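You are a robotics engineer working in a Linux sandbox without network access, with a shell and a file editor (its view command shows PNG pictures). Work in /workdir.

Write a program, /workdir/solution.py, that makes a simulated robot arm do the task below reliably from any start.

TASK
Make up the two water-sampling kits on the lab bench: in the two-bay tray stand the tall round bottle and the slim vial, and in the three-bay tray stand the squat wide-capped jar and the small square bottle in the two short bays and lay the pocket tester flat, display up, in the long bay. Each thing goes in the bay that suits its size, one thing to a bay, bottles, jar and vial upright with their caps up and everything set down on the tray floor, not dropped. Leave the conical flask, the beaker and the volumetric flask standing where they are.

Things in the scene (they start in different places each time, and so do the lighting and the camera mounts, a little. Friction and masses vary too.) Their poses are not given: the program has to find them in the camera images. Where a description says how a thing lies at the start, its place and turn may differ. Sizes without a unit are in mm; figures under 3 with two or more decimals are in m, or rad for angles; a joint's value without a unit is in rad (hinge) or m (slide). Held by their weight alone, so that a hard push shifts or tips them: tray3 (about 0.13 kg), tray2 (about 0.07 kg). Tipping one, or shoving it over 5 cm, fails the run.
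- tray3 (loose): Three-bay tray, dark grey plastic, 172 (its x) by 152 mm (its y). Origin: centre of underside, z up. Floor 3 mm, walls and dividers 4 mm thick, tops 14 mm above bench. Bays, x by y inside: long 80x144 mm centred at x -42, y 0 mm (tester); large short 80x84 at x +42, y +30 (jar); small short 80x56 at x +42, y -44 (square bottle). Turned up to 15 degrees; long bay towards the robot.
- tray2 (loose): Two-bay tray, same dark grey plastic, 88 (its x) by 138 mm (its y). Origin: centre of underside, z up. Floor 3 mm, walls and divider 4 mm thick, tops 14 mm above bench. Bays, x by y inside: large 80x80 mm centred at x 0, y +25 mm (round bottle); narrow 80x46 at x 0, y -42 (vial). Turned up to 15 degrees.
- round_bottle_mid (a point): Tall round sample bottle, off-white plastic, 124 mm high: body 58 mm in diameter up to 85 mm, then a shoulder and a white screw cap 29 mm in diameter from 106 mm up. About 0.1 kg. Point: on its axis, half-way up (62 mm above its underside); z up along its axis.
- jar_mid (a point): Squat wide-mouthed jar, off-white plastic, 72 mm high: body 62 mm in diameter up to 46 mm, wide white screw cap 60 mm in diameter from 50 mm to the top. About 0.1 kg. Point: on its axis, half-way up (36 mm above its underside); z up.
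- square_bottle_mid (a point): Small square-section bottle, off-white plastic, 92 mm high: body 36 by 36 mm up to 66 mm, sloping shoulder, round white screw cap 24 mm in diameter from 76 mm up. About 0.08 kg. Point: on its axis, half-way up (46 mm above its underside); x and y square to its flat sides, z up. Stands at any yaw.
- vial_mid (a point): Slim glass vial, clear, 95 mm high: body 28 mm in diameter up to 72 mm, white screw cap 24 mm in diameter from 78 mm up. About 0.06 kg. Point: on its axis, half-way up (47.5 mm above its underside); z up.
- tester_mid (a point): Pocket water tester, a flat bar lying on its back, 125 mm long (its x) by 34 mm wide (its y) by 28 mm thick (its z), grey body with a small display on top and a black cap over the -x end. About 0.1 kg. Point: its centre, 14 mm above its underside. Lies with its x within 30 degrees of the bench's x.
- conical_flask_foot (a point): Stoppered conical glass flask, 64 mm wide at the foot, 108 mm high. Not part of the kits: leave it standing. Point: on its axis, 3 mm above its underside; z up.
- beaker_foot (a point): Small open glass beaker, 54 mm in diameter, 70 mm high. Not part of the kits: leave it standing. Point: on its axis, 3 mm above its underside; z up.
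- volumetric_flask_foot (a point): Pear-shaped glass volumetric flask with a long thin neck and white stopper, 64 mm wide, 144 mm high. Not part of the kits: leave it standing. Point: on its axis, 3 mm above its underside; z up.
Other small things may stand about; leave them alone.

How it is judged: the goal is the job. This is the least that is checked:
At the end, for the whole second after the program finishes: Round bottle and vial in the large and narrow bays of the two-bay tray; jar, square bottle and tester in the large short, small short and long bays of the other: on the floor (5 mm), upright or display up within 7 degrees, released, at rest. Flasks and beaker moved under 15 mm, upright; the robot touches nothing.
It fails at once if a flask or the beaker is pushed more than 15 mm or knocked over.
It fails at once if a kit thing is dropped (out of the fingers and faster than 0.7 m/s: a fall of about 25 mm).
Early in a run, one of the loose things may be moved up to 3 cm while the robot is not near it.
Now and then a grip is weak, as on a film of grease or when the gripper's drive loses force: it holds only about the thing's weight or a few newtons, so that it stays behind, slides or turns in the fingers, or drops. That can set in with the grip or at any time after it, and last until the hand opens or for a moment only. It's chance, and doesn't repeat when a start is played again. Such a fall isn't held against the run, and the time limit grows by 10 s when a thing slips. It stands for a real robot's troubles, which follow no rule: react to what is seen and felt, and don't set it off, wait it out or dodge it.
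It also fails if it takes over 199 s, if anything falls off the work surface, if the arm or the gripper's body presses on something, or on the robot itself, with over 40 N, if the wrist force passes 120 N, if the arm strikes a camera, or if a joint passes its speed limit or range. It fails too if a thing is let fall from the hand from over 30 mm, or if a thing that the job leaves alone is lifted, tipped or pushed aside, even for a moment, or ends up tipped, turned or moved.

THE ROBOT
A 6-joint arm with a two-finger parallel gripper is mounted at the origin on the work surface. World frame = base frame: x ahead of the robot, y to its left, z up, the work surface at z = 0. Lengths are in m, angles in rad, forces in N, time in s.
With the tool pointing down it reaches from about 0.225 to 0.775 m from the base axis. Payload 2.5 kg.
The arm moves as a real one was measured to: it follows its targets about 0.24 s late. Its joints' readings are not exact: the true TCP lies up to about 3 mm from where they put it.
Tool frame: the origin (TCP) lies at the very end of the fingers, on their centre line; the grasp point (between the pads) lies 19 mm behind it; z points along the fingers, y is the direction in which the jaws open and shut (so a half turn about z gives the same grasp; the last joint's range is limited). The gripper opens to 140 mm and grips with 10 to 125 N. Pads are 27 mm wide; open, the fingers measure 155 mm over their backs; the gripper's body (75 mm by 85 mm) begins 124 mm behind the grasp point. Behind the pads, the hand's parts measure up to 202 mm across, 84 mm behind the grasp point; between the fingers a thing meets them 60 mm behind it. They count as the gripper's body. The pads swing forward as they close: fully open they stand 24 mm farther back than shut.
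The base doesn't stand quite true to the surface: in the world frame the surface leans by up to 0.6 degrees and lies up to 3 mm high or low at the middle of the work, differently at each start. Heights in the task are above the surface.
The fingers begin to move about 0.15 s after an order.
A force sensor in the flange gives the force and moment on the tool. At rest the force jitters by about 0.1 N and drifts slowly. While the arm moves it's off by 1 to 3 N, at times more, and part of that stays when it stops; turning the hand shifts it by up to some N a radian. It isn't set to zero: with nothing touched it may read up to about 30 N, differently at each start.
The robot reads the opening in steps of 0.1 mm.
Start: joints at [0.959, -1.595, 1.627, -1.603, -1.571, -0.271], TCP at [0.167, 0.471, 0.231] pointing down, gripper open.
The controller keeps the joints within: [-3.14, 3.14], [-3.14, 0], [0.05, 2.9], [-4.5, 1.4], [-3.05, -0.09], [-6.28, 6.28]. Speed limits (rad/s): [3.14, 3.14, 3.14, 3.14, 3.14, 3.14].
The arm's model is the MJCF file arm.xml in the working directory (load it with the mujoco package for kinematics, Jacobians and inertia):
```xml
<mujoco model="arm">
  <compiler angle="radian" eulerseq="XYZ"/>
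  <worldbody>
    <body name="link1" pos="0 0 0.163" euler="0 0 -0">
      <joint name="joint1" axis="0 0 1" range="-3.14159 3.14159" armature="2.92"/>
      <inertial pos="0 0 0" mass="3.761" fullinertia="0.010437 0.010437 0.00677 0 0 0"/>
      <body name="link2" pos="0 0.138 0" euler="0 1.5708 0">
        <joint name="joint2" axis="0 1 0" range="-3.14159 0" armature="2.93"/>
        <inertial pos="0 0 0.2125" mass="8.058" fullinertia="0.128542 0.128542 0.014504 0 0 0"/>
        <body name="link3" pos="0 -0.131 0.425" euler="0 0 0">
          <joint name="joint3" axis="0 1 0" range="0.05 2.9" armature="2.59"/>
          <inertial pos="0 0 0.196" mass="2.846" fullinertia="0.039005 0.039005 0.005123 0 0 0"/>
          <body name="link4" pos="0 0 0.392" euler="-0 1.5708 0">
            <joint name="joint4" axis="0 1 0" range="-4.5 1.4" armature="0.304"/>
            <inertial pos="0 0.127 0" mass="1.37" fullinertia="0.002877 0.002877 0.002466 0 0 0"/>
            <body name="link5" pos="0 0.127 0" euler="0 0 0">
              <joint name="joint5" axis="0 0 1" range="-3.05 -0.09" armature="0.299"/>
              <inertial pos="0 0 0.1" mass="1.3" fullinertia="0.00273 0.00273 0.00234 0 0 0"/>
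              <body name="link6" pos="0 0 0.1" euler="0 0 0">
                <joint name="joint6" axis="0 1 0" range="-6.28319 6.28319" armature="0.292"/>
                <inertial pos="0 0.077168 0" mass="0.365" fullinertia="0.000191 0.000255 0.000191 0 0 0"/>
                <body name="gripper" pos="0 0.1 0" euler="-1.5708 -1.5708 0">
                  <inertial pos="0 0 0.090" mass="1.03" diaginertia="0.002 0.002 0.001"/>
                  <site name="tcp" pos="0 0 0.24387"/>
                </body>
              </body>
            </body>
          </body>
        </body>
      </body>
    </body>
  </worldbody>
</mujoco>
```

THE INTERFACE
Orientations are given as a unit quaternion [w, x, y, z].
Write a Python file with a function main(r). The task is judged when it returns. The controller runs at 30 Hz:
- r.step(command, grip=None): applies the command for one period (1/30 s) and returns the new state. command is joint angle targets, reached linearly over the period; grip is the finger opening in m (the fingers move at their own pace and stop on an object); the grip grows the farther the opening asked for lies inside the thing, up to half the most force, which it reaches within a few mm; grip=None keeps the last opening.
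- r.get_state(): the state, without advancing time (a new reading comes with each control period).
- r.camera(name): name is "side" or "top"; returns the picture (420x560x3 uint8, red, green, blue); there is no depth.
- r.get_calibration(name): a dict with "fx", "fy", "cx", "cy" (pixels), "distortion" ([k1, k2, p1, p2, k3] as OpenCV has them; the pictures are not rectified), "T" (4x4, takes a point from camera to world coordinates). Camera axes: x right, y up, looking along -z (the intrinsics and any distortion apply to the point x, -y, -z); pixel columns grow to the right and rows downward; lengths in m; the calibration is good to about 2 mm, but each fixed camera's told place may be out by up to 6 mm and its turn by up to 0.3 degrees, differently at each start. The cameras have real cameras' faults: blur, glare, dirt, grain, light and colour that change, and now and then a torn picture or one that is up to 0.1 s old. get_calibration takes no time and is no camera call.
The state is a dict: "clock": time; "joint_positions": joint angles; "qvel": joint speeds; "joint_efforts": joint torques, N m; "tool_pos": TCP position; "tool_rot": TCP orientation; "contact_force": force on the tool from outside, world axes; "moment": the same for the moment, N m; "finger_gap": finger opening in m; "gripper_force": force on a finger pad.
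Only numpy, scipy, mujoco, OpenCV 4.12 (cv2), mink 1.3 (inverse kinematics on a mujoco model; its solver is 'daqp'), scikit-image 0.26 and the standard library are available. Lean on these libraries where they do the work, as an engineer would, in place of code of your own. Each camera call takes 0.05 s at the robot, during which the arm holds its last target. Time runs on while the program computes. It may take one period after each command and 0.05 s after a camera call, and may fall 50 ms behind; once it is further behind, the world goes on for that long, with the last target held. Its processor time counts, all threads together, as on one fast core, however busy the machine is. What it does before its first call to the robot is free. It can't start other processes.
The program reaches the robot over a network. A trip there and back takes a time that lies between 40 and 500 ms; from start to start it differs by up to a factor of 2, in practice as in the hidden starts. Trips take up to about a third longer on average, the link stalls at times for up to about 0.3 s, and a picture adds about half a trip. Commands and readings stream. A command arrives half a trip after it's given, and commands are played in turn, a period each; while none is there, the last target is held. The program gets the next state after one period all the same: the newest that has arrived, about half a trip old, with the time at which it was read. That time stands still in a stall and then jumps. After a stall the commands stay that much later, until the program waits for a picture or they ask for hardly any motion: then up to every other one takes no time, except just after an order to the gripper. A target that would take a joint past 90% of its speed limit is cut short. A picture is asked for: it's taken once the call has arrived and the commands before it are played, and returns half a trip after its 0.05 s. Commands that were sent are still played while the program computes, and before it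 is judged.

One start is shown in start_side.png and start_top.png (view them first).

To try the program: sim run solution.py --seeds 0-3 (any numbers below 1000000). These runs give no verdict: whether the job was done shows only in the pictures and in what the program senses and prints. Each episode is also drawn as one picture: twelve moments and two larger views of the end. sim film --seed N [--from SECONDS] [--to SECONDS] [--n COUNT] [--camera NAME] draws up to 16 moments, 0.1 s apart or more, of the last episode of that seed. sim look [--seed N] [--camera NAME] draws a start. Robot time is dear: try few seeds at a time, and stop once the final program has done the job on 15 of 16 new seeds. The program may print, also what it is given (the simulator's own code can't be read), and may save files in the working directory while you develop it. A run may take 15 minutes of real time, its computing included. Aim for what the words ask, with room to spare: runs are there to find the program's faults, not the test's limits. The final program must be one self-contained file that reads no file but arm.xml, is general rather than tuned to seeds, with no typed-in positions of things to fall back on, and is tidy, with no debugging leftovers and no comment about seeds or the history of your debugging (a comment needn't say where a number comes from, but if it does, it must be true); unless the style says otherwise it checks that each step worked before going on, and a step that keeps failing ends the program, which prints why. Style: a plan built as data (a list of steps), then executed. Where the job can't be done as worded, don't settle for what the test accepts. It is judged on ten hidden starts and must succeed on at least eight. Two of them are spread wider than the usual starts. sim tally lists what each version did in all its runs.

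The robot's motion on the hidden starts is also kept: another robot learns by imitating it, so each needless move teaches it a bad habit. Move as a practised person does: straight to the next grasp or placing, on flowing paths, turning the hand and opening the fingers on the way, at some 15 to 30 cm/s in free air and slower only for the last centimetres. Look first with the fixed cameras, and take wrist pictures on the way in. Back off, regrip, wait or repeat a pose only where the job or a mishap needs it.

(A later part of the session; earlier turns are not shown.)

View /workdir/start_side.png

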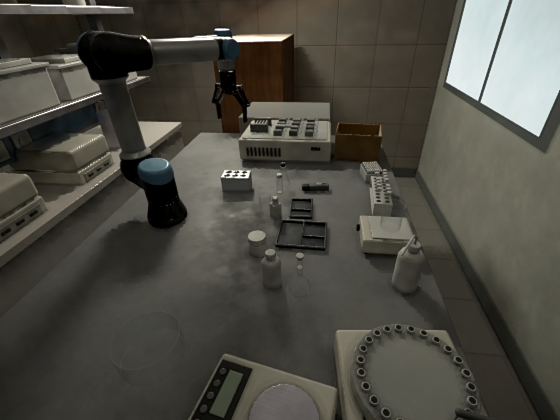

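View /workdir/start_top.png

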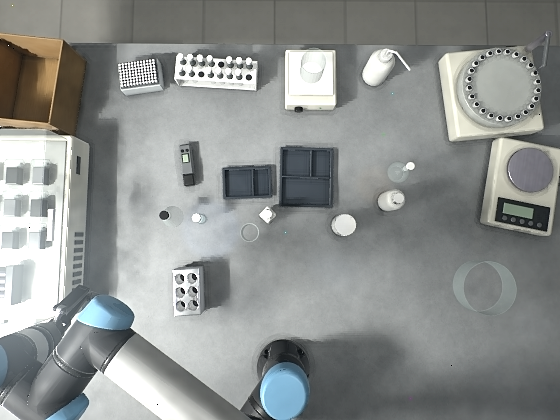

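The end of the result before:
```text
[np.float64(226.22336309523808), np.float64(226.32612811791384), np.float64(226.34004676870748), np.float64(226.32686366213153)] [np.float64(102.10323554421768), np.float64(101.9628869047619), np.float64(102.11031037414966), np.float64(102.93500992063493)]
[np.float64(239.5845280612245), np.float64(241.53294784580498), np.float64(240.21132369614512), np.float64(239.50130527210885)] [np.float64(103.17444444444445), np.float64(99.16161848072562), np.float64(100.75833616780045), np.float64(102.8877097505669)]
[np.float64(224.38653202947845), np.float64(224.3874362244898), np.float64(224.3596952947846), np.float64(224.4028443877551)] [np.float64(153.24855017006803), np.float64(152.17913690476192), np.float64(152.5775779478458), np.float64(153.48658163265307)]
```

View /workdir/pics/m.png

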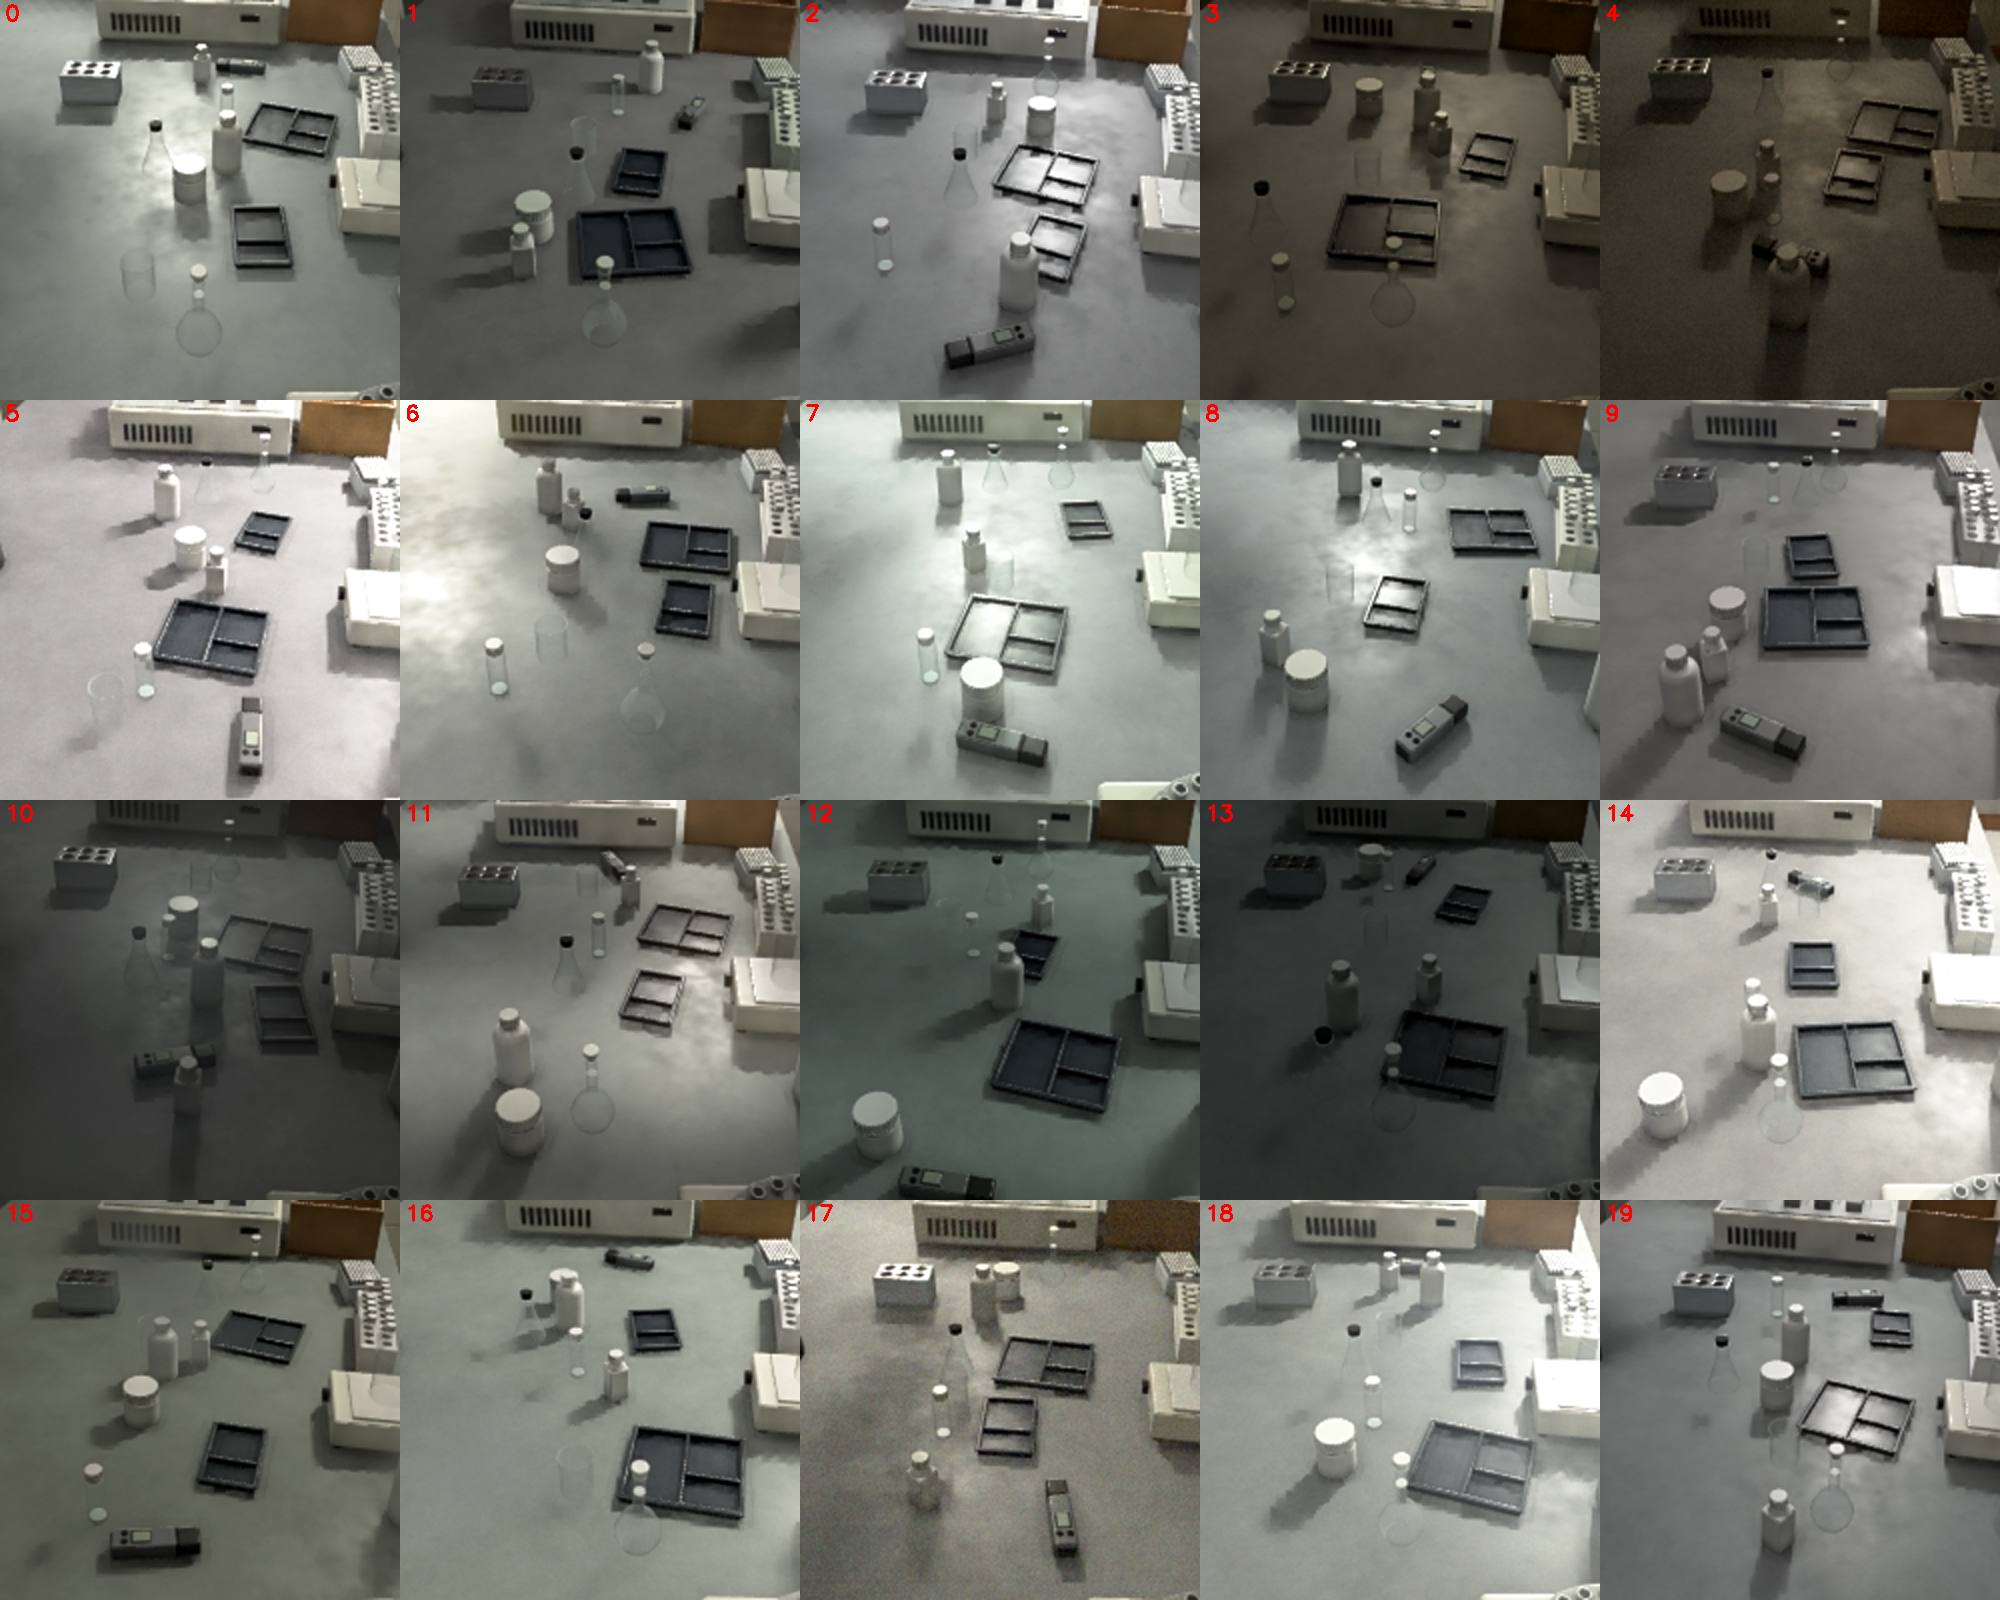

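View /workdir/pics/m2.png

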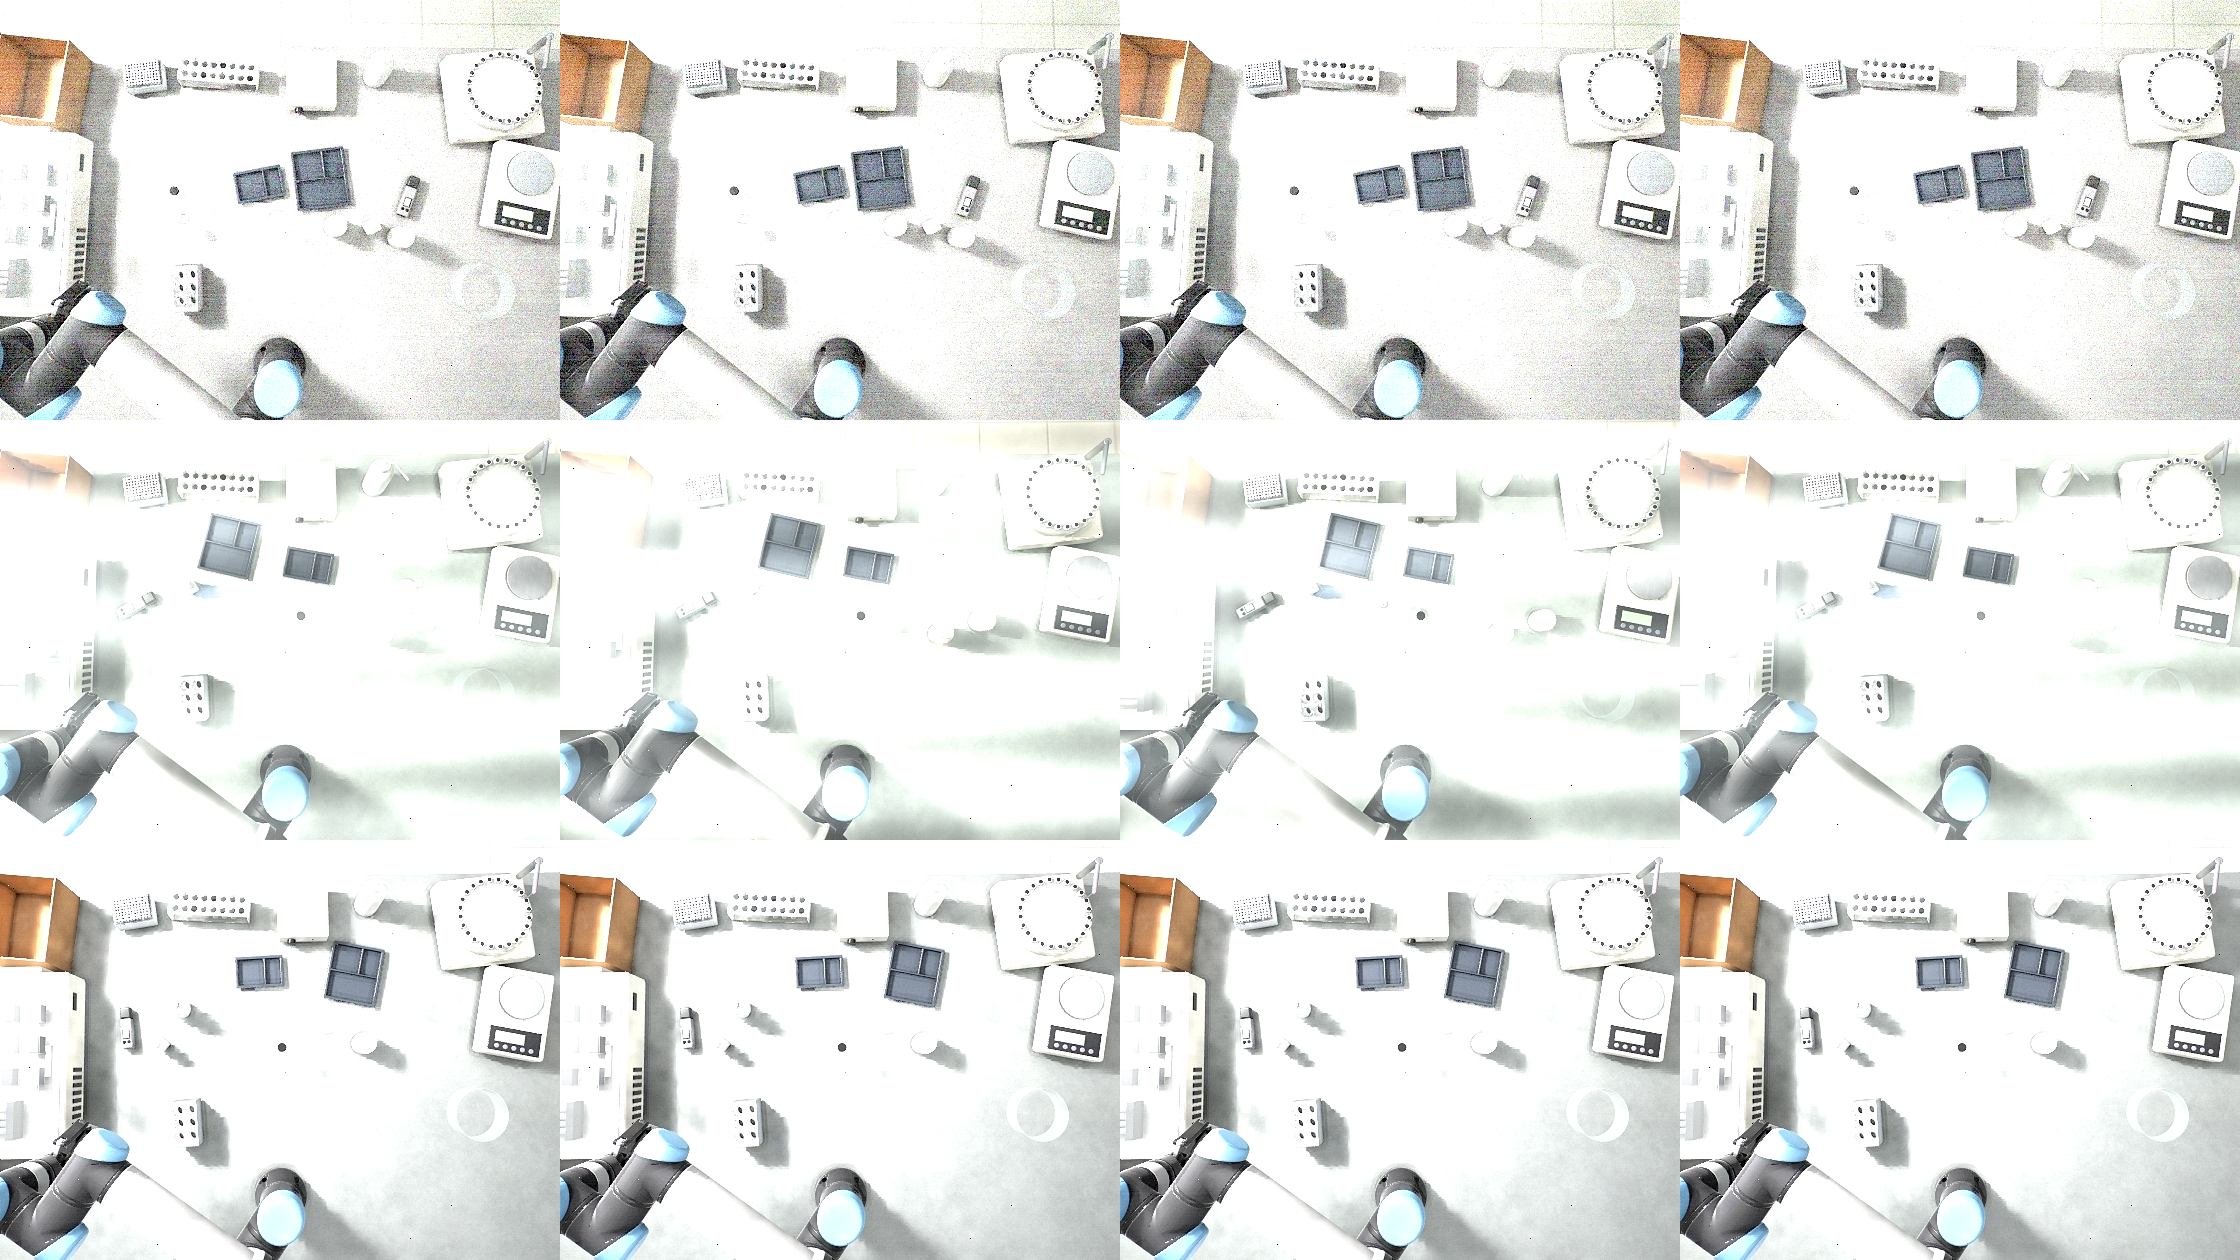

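```bash
cd /workdir; cat > dev/zoom.py <<'E'
import pickle,cv2,numpy as np,sys
rows=[]
for s in sys.argv[1:]:
    d=pickle.load(open(f'data/s{s}.pkl','rb'))
    a=np.mean(d['top'],0)[100:280,110:450,::-1]; b=np.mean(d['side'],0)[150:330,215:375,::-1]
    b=np.clip(b*130/np.median(b),0,255)
    rows.append(cv2.resize(np.hstack([a,b]).astype(np.uint8),None,fx=4,fy=4,interpolation=cv2.INTER_CUBIC))
cv2.imwrite('pics/m.png',np.vstack(rows))
E
python dev/zoom.py 1 13; cp pics/m.png pics/m2.png; python dev/zoom.py 8 4; lscpu | grep 'Model name'
```

View /workdir/pics/m.png

View /workdir/pics/m2.png

```text
bash: lscpu: command not found
```

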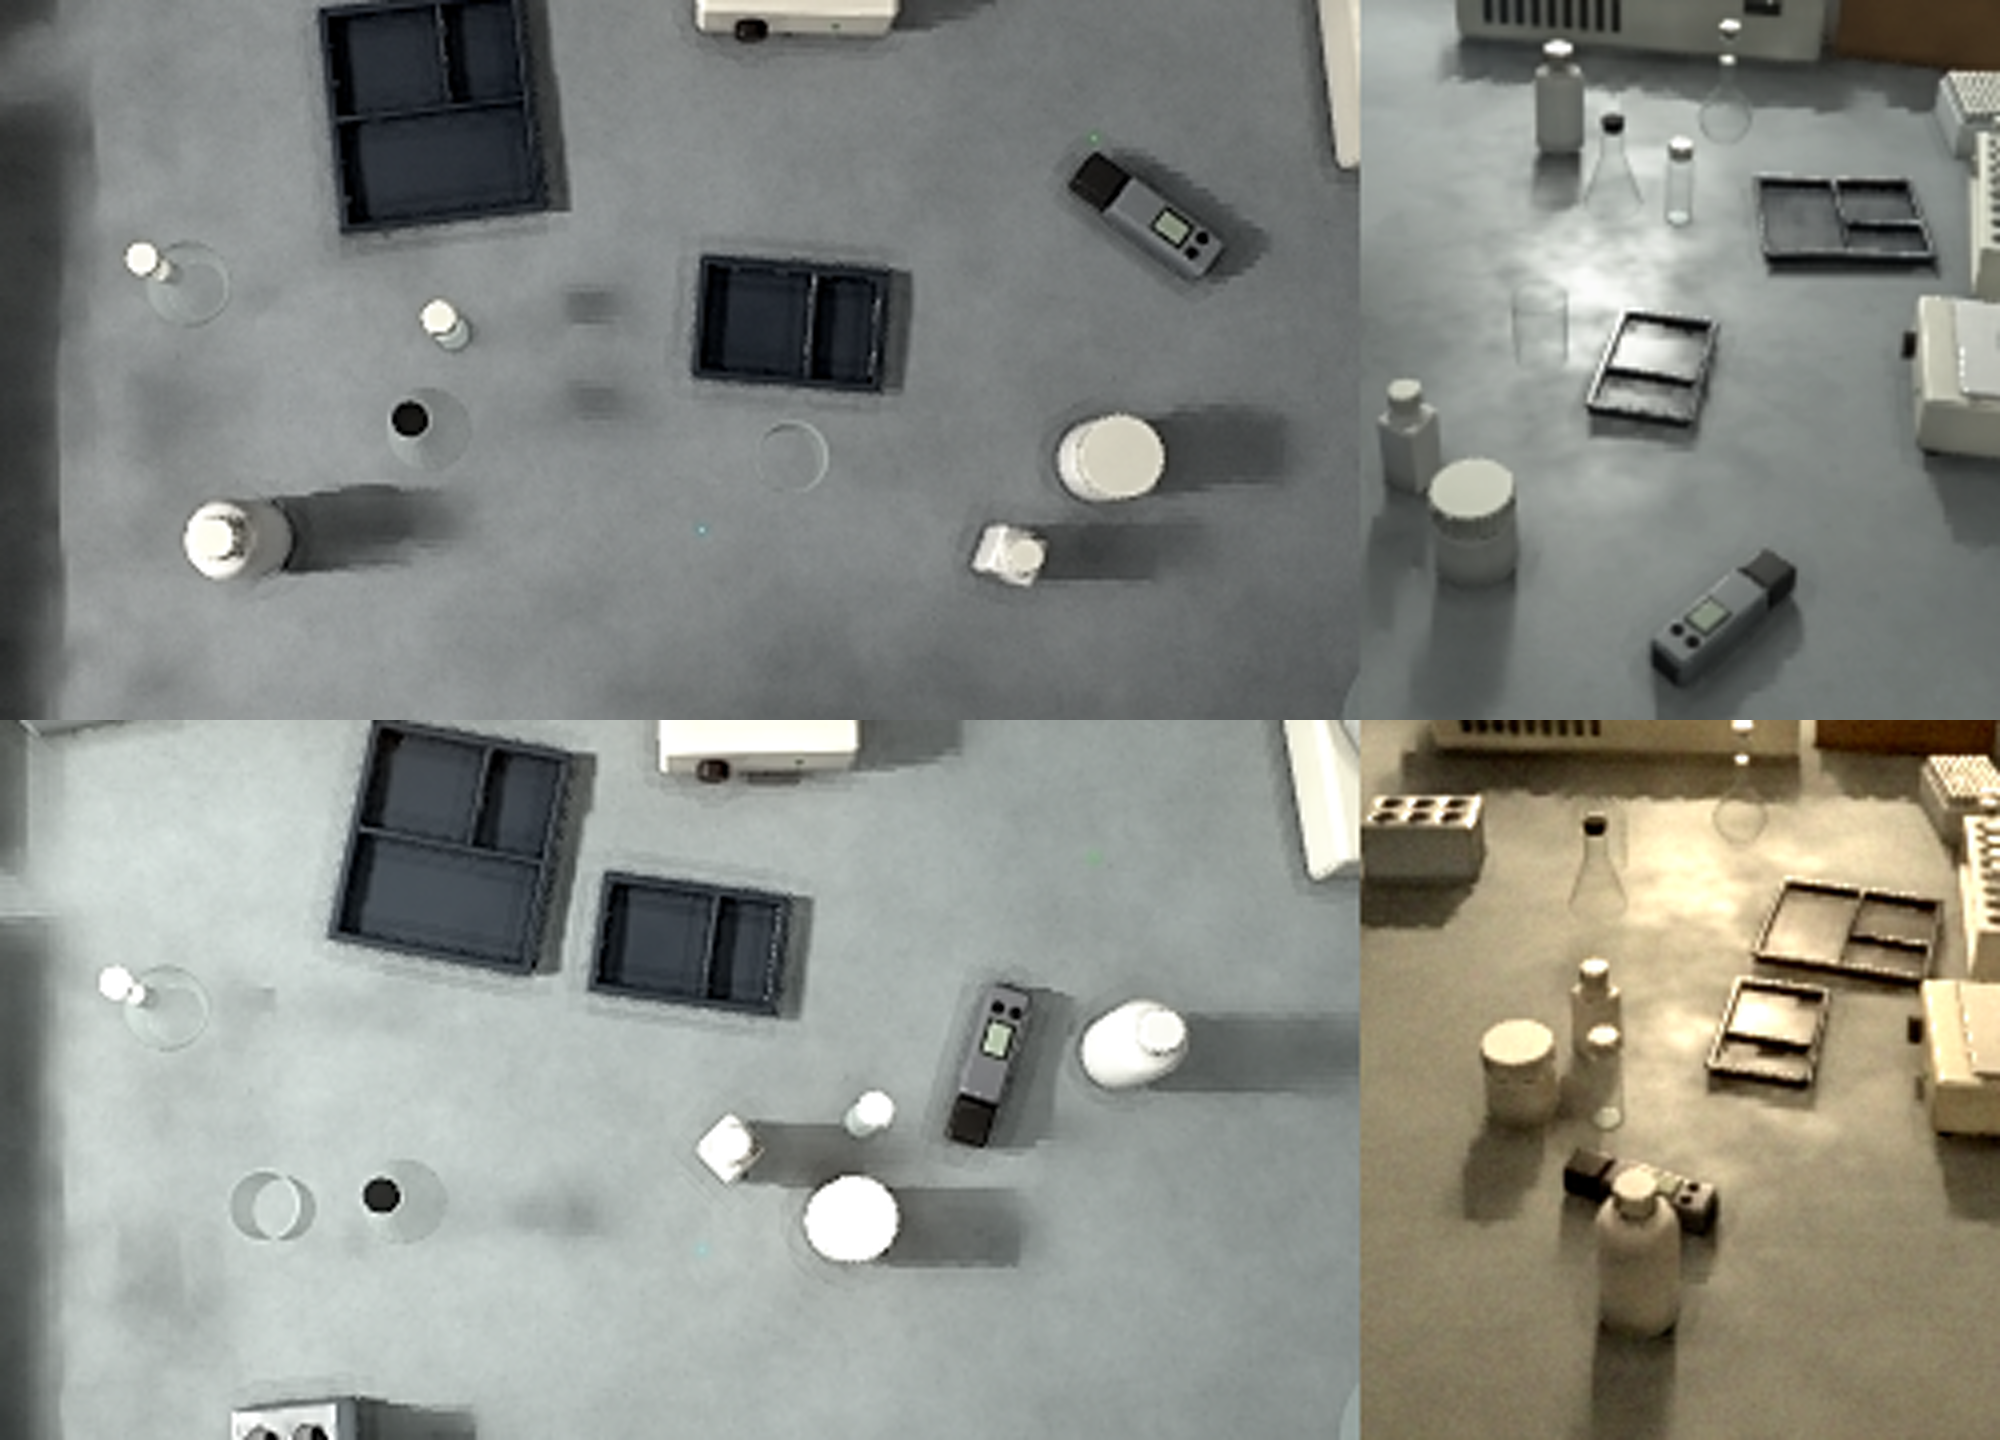

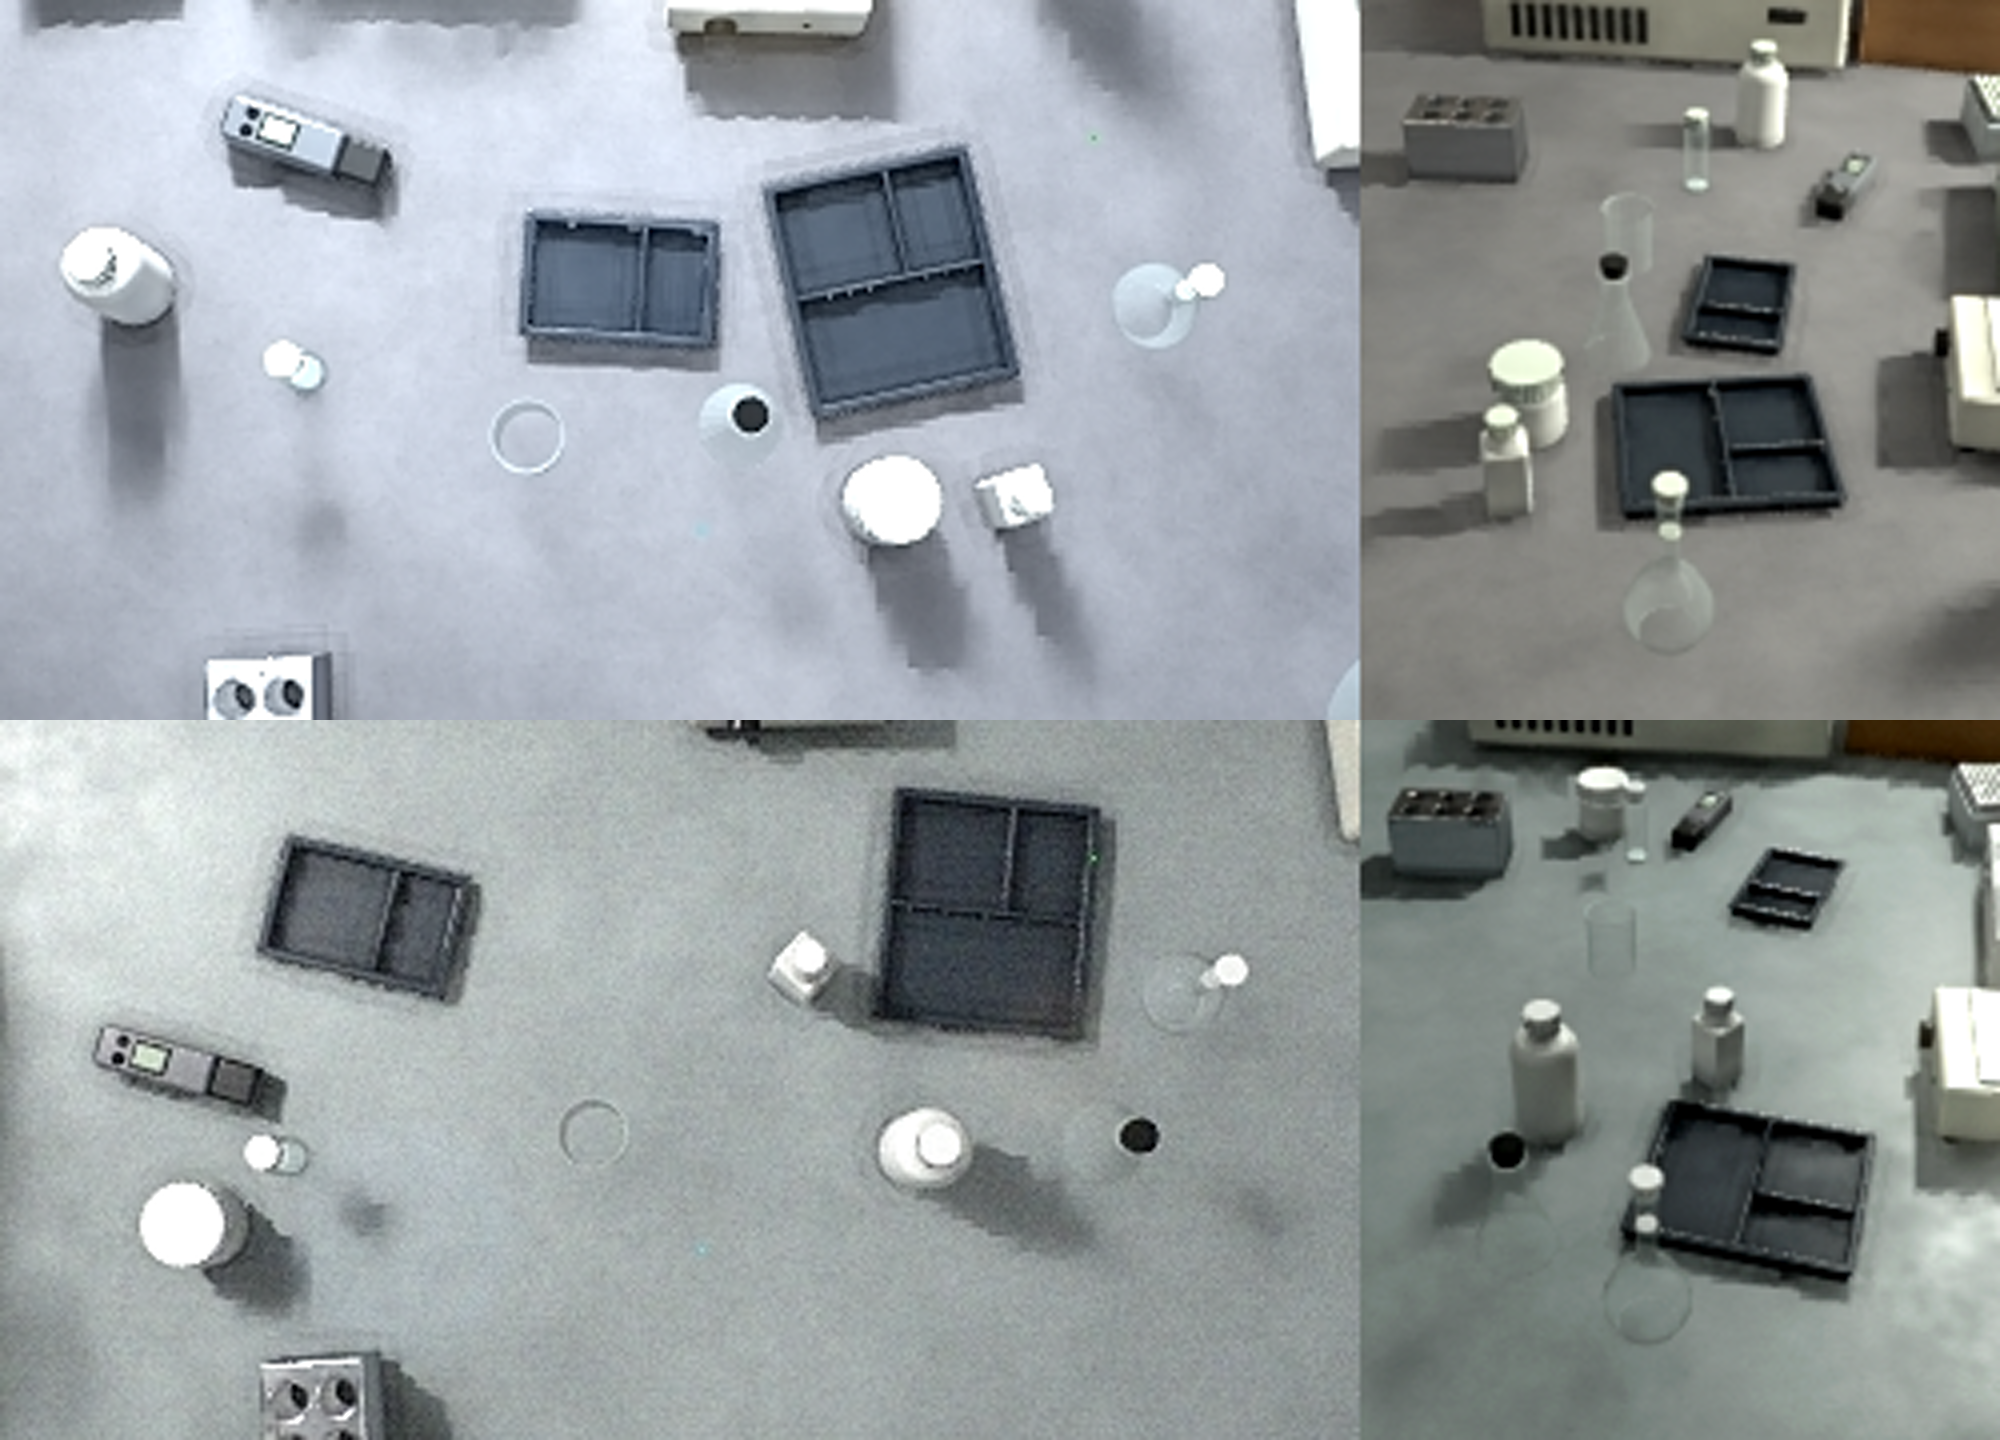

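```bash
cd /workdir; cat > dev/exp1.py <<'E'
import numpy as np, pickle, mujoco, time
from scipy.spatial.transform import Rotation as Ro, Slerp
m=mujoco.MjModel.from_xml_path('arm.xml'); d=mujoco.MjData(m)
def fk(q):
    d.qpos[:]=q; mujoco.mj_kinematics(m,d); mujoco.mj_comPos(m,d); return d.site_xpos[0].copy(), d.site_xmat[0].reshape(3,3).copy()
def ik(q,p,R):
    q=q.copy(); J=np.zeros((6,6))
    for i in range(20):
        p0,R0=fk(q); e=np.r_[p-p0,Ro.from_matrix(R@R0.T).as_rotvec()]
        if abs(e).max()<1e-6: break
        mujoco.mj_jacSite(m,d,J[:3],J[3:],0); q+=np.linalg.solve(J.T@J+1e-6*np.eye(6),J.T@e)
    return q
def down(y): return (Ro.from_euler('z',y)*Ro.from_euler('x',np.pi)).as_matrix()
def main(r):
    log=[]; shots=[]; q=r.get_state()['joint_positions'].copy()
    def step(qq,g=None):
        nonlocal q
        q=qq; s=r.step(q,g); log.append((q.copy(),g,s)); return s
    def go(p,R,T,g=None):
        p0,R0=fk(q); sl=Slerp([0,1],Ro.from_matrix([R0,R])); n=int(T*30)
        for i in range(1,n+1):
            u=i/n; u=u**3*(10-15*u+6*u*u); step(ik(q,p0+(np.array(p)-p0)*u,sl(u).as_matrix()),g)
    def hold(T,g=None):
        for i in range(int(T*30)): step(q,g)
    def shot():
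        shots.append(dict(top=[r.camera('top') for i in range(2)],side=[r.camera('side') for i in range(2)],state=r.get_state()))
    shot()
    go([.45,.25,.17],down(np.pi/2),2,.08); hold(.7); shot()
    go([.45,0,.17],down(0),1.8,.05); hold(.7); shot()
    go([.45,-.3,.17],down(0),1.8,.08); hold(.7); shot()
    go([.3,-.3,.1],down(0),1.5,0); go([.25,-.25,.015],down(0),1.5); hold(.7)
    f0=log[-1][2]['contact_force']; p,R=fk(q)
    for i in range(200):
        p[2]-=.005/30; s=step(ik(q,p,R))
        if s['contact_force'][2]-f0[2]>15: break
    hold(1); go([.25,-.25,.2],down(0),1.5)
    go([.47,-.58,.40],down(np.pi/2),2.5,.14); hold(.7); shot()
    hold(1.2,.07); shot(); hold(1.2,.03); shot()
    go([.47,-.58,.40],down(0),1.5,.07); hold(.7); shot()
    pickle.dump(dict(log=log,shots=shots,cal={n:r.get_calibration(n) for n in('top','side')}),open('/workdir/data/exp1.pkl','wb'))
E
sim run dev/exp1.py --seeds 1; ls pics; python - <<'E'
import pickle,cv2,numpy as np
d=pickle.load(open('data/exp1.pkl','rb'))
S=d['shots']
cv2.imwrite('pics/m.png',np.vstack([np.hstack([np.mean(s[c],0)[...,::-1]*(1.5 if c=='side' else 1) for s in S[i:i+4]]) for i in (0,4) for c in('top','side')]))
try:
    import matplotlib; print('mpl')
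except Exception as e: print(e)
E
```

View /workdir/pics/m.png

```text
seed 1: stopped at 23.00 s: the arm or the gripper's body pressed on something with over 40 N (gripper body on balance_c0) (23.0 s)
  peaks (forces smoothed over 0.04 s; joint_speed as a share of its limit): {'wrist_N': 84.71, 'joint_speed': 0.74}
seed 1 drawn, picture: /workdir/pics/film_21_1.png
1 run
film_21_1.png
look_1.png
m.png
m2.png
Traceback (most recent call last):
  File "<stdin>", line 2, in <module>
FileNotFoundError: [Errno 2] No such file or directory: 'data/exp1.pkl'
```

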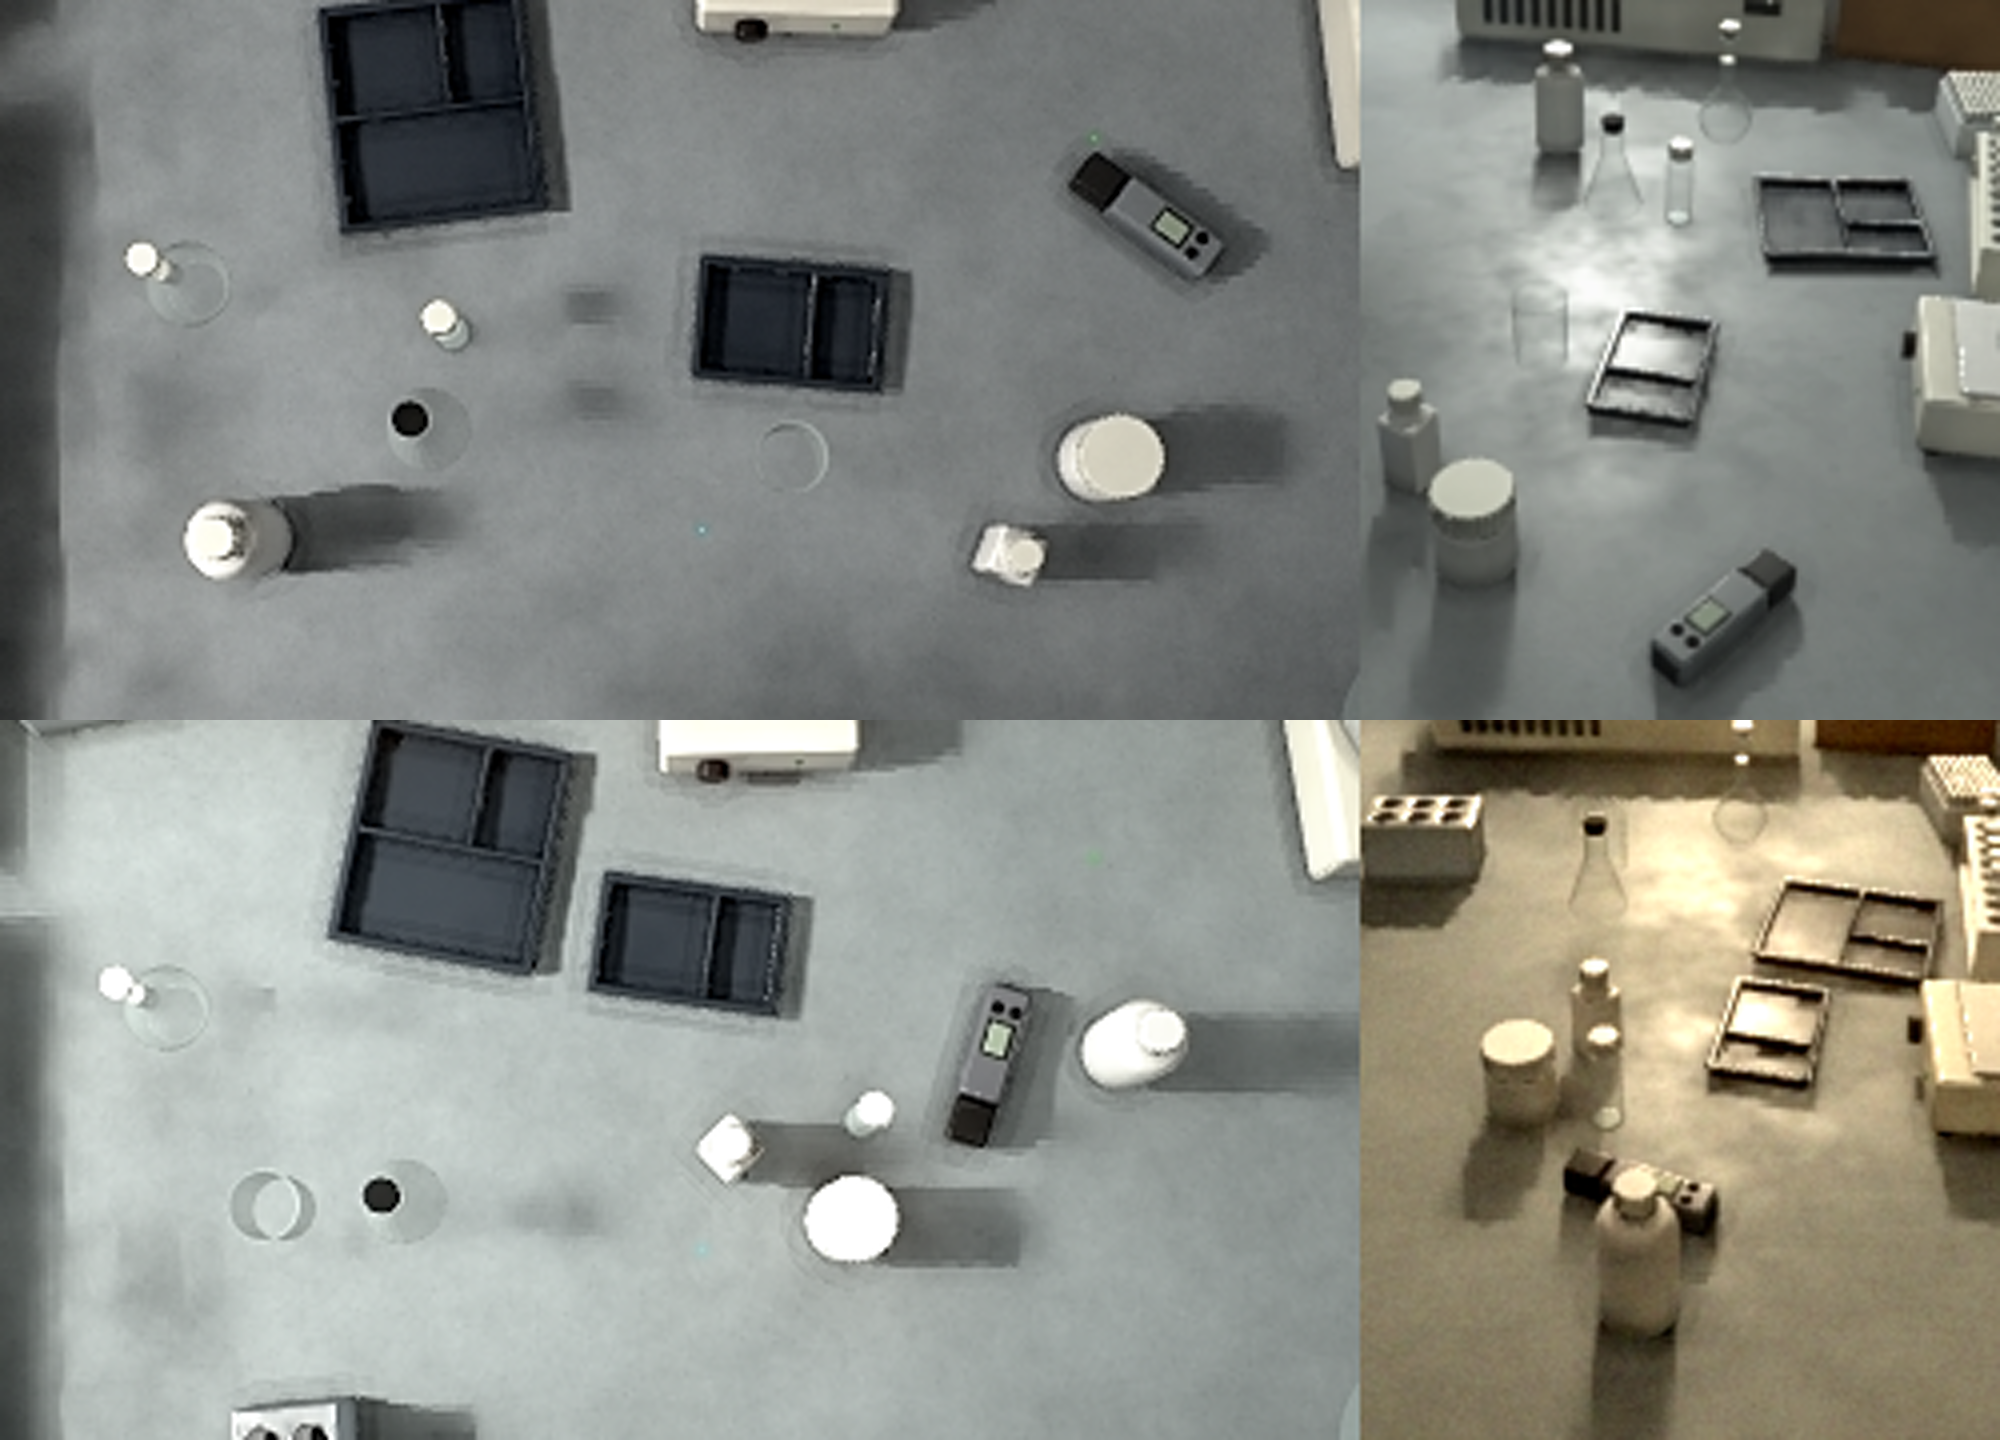

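View /workdir/pics/film_21_1.png

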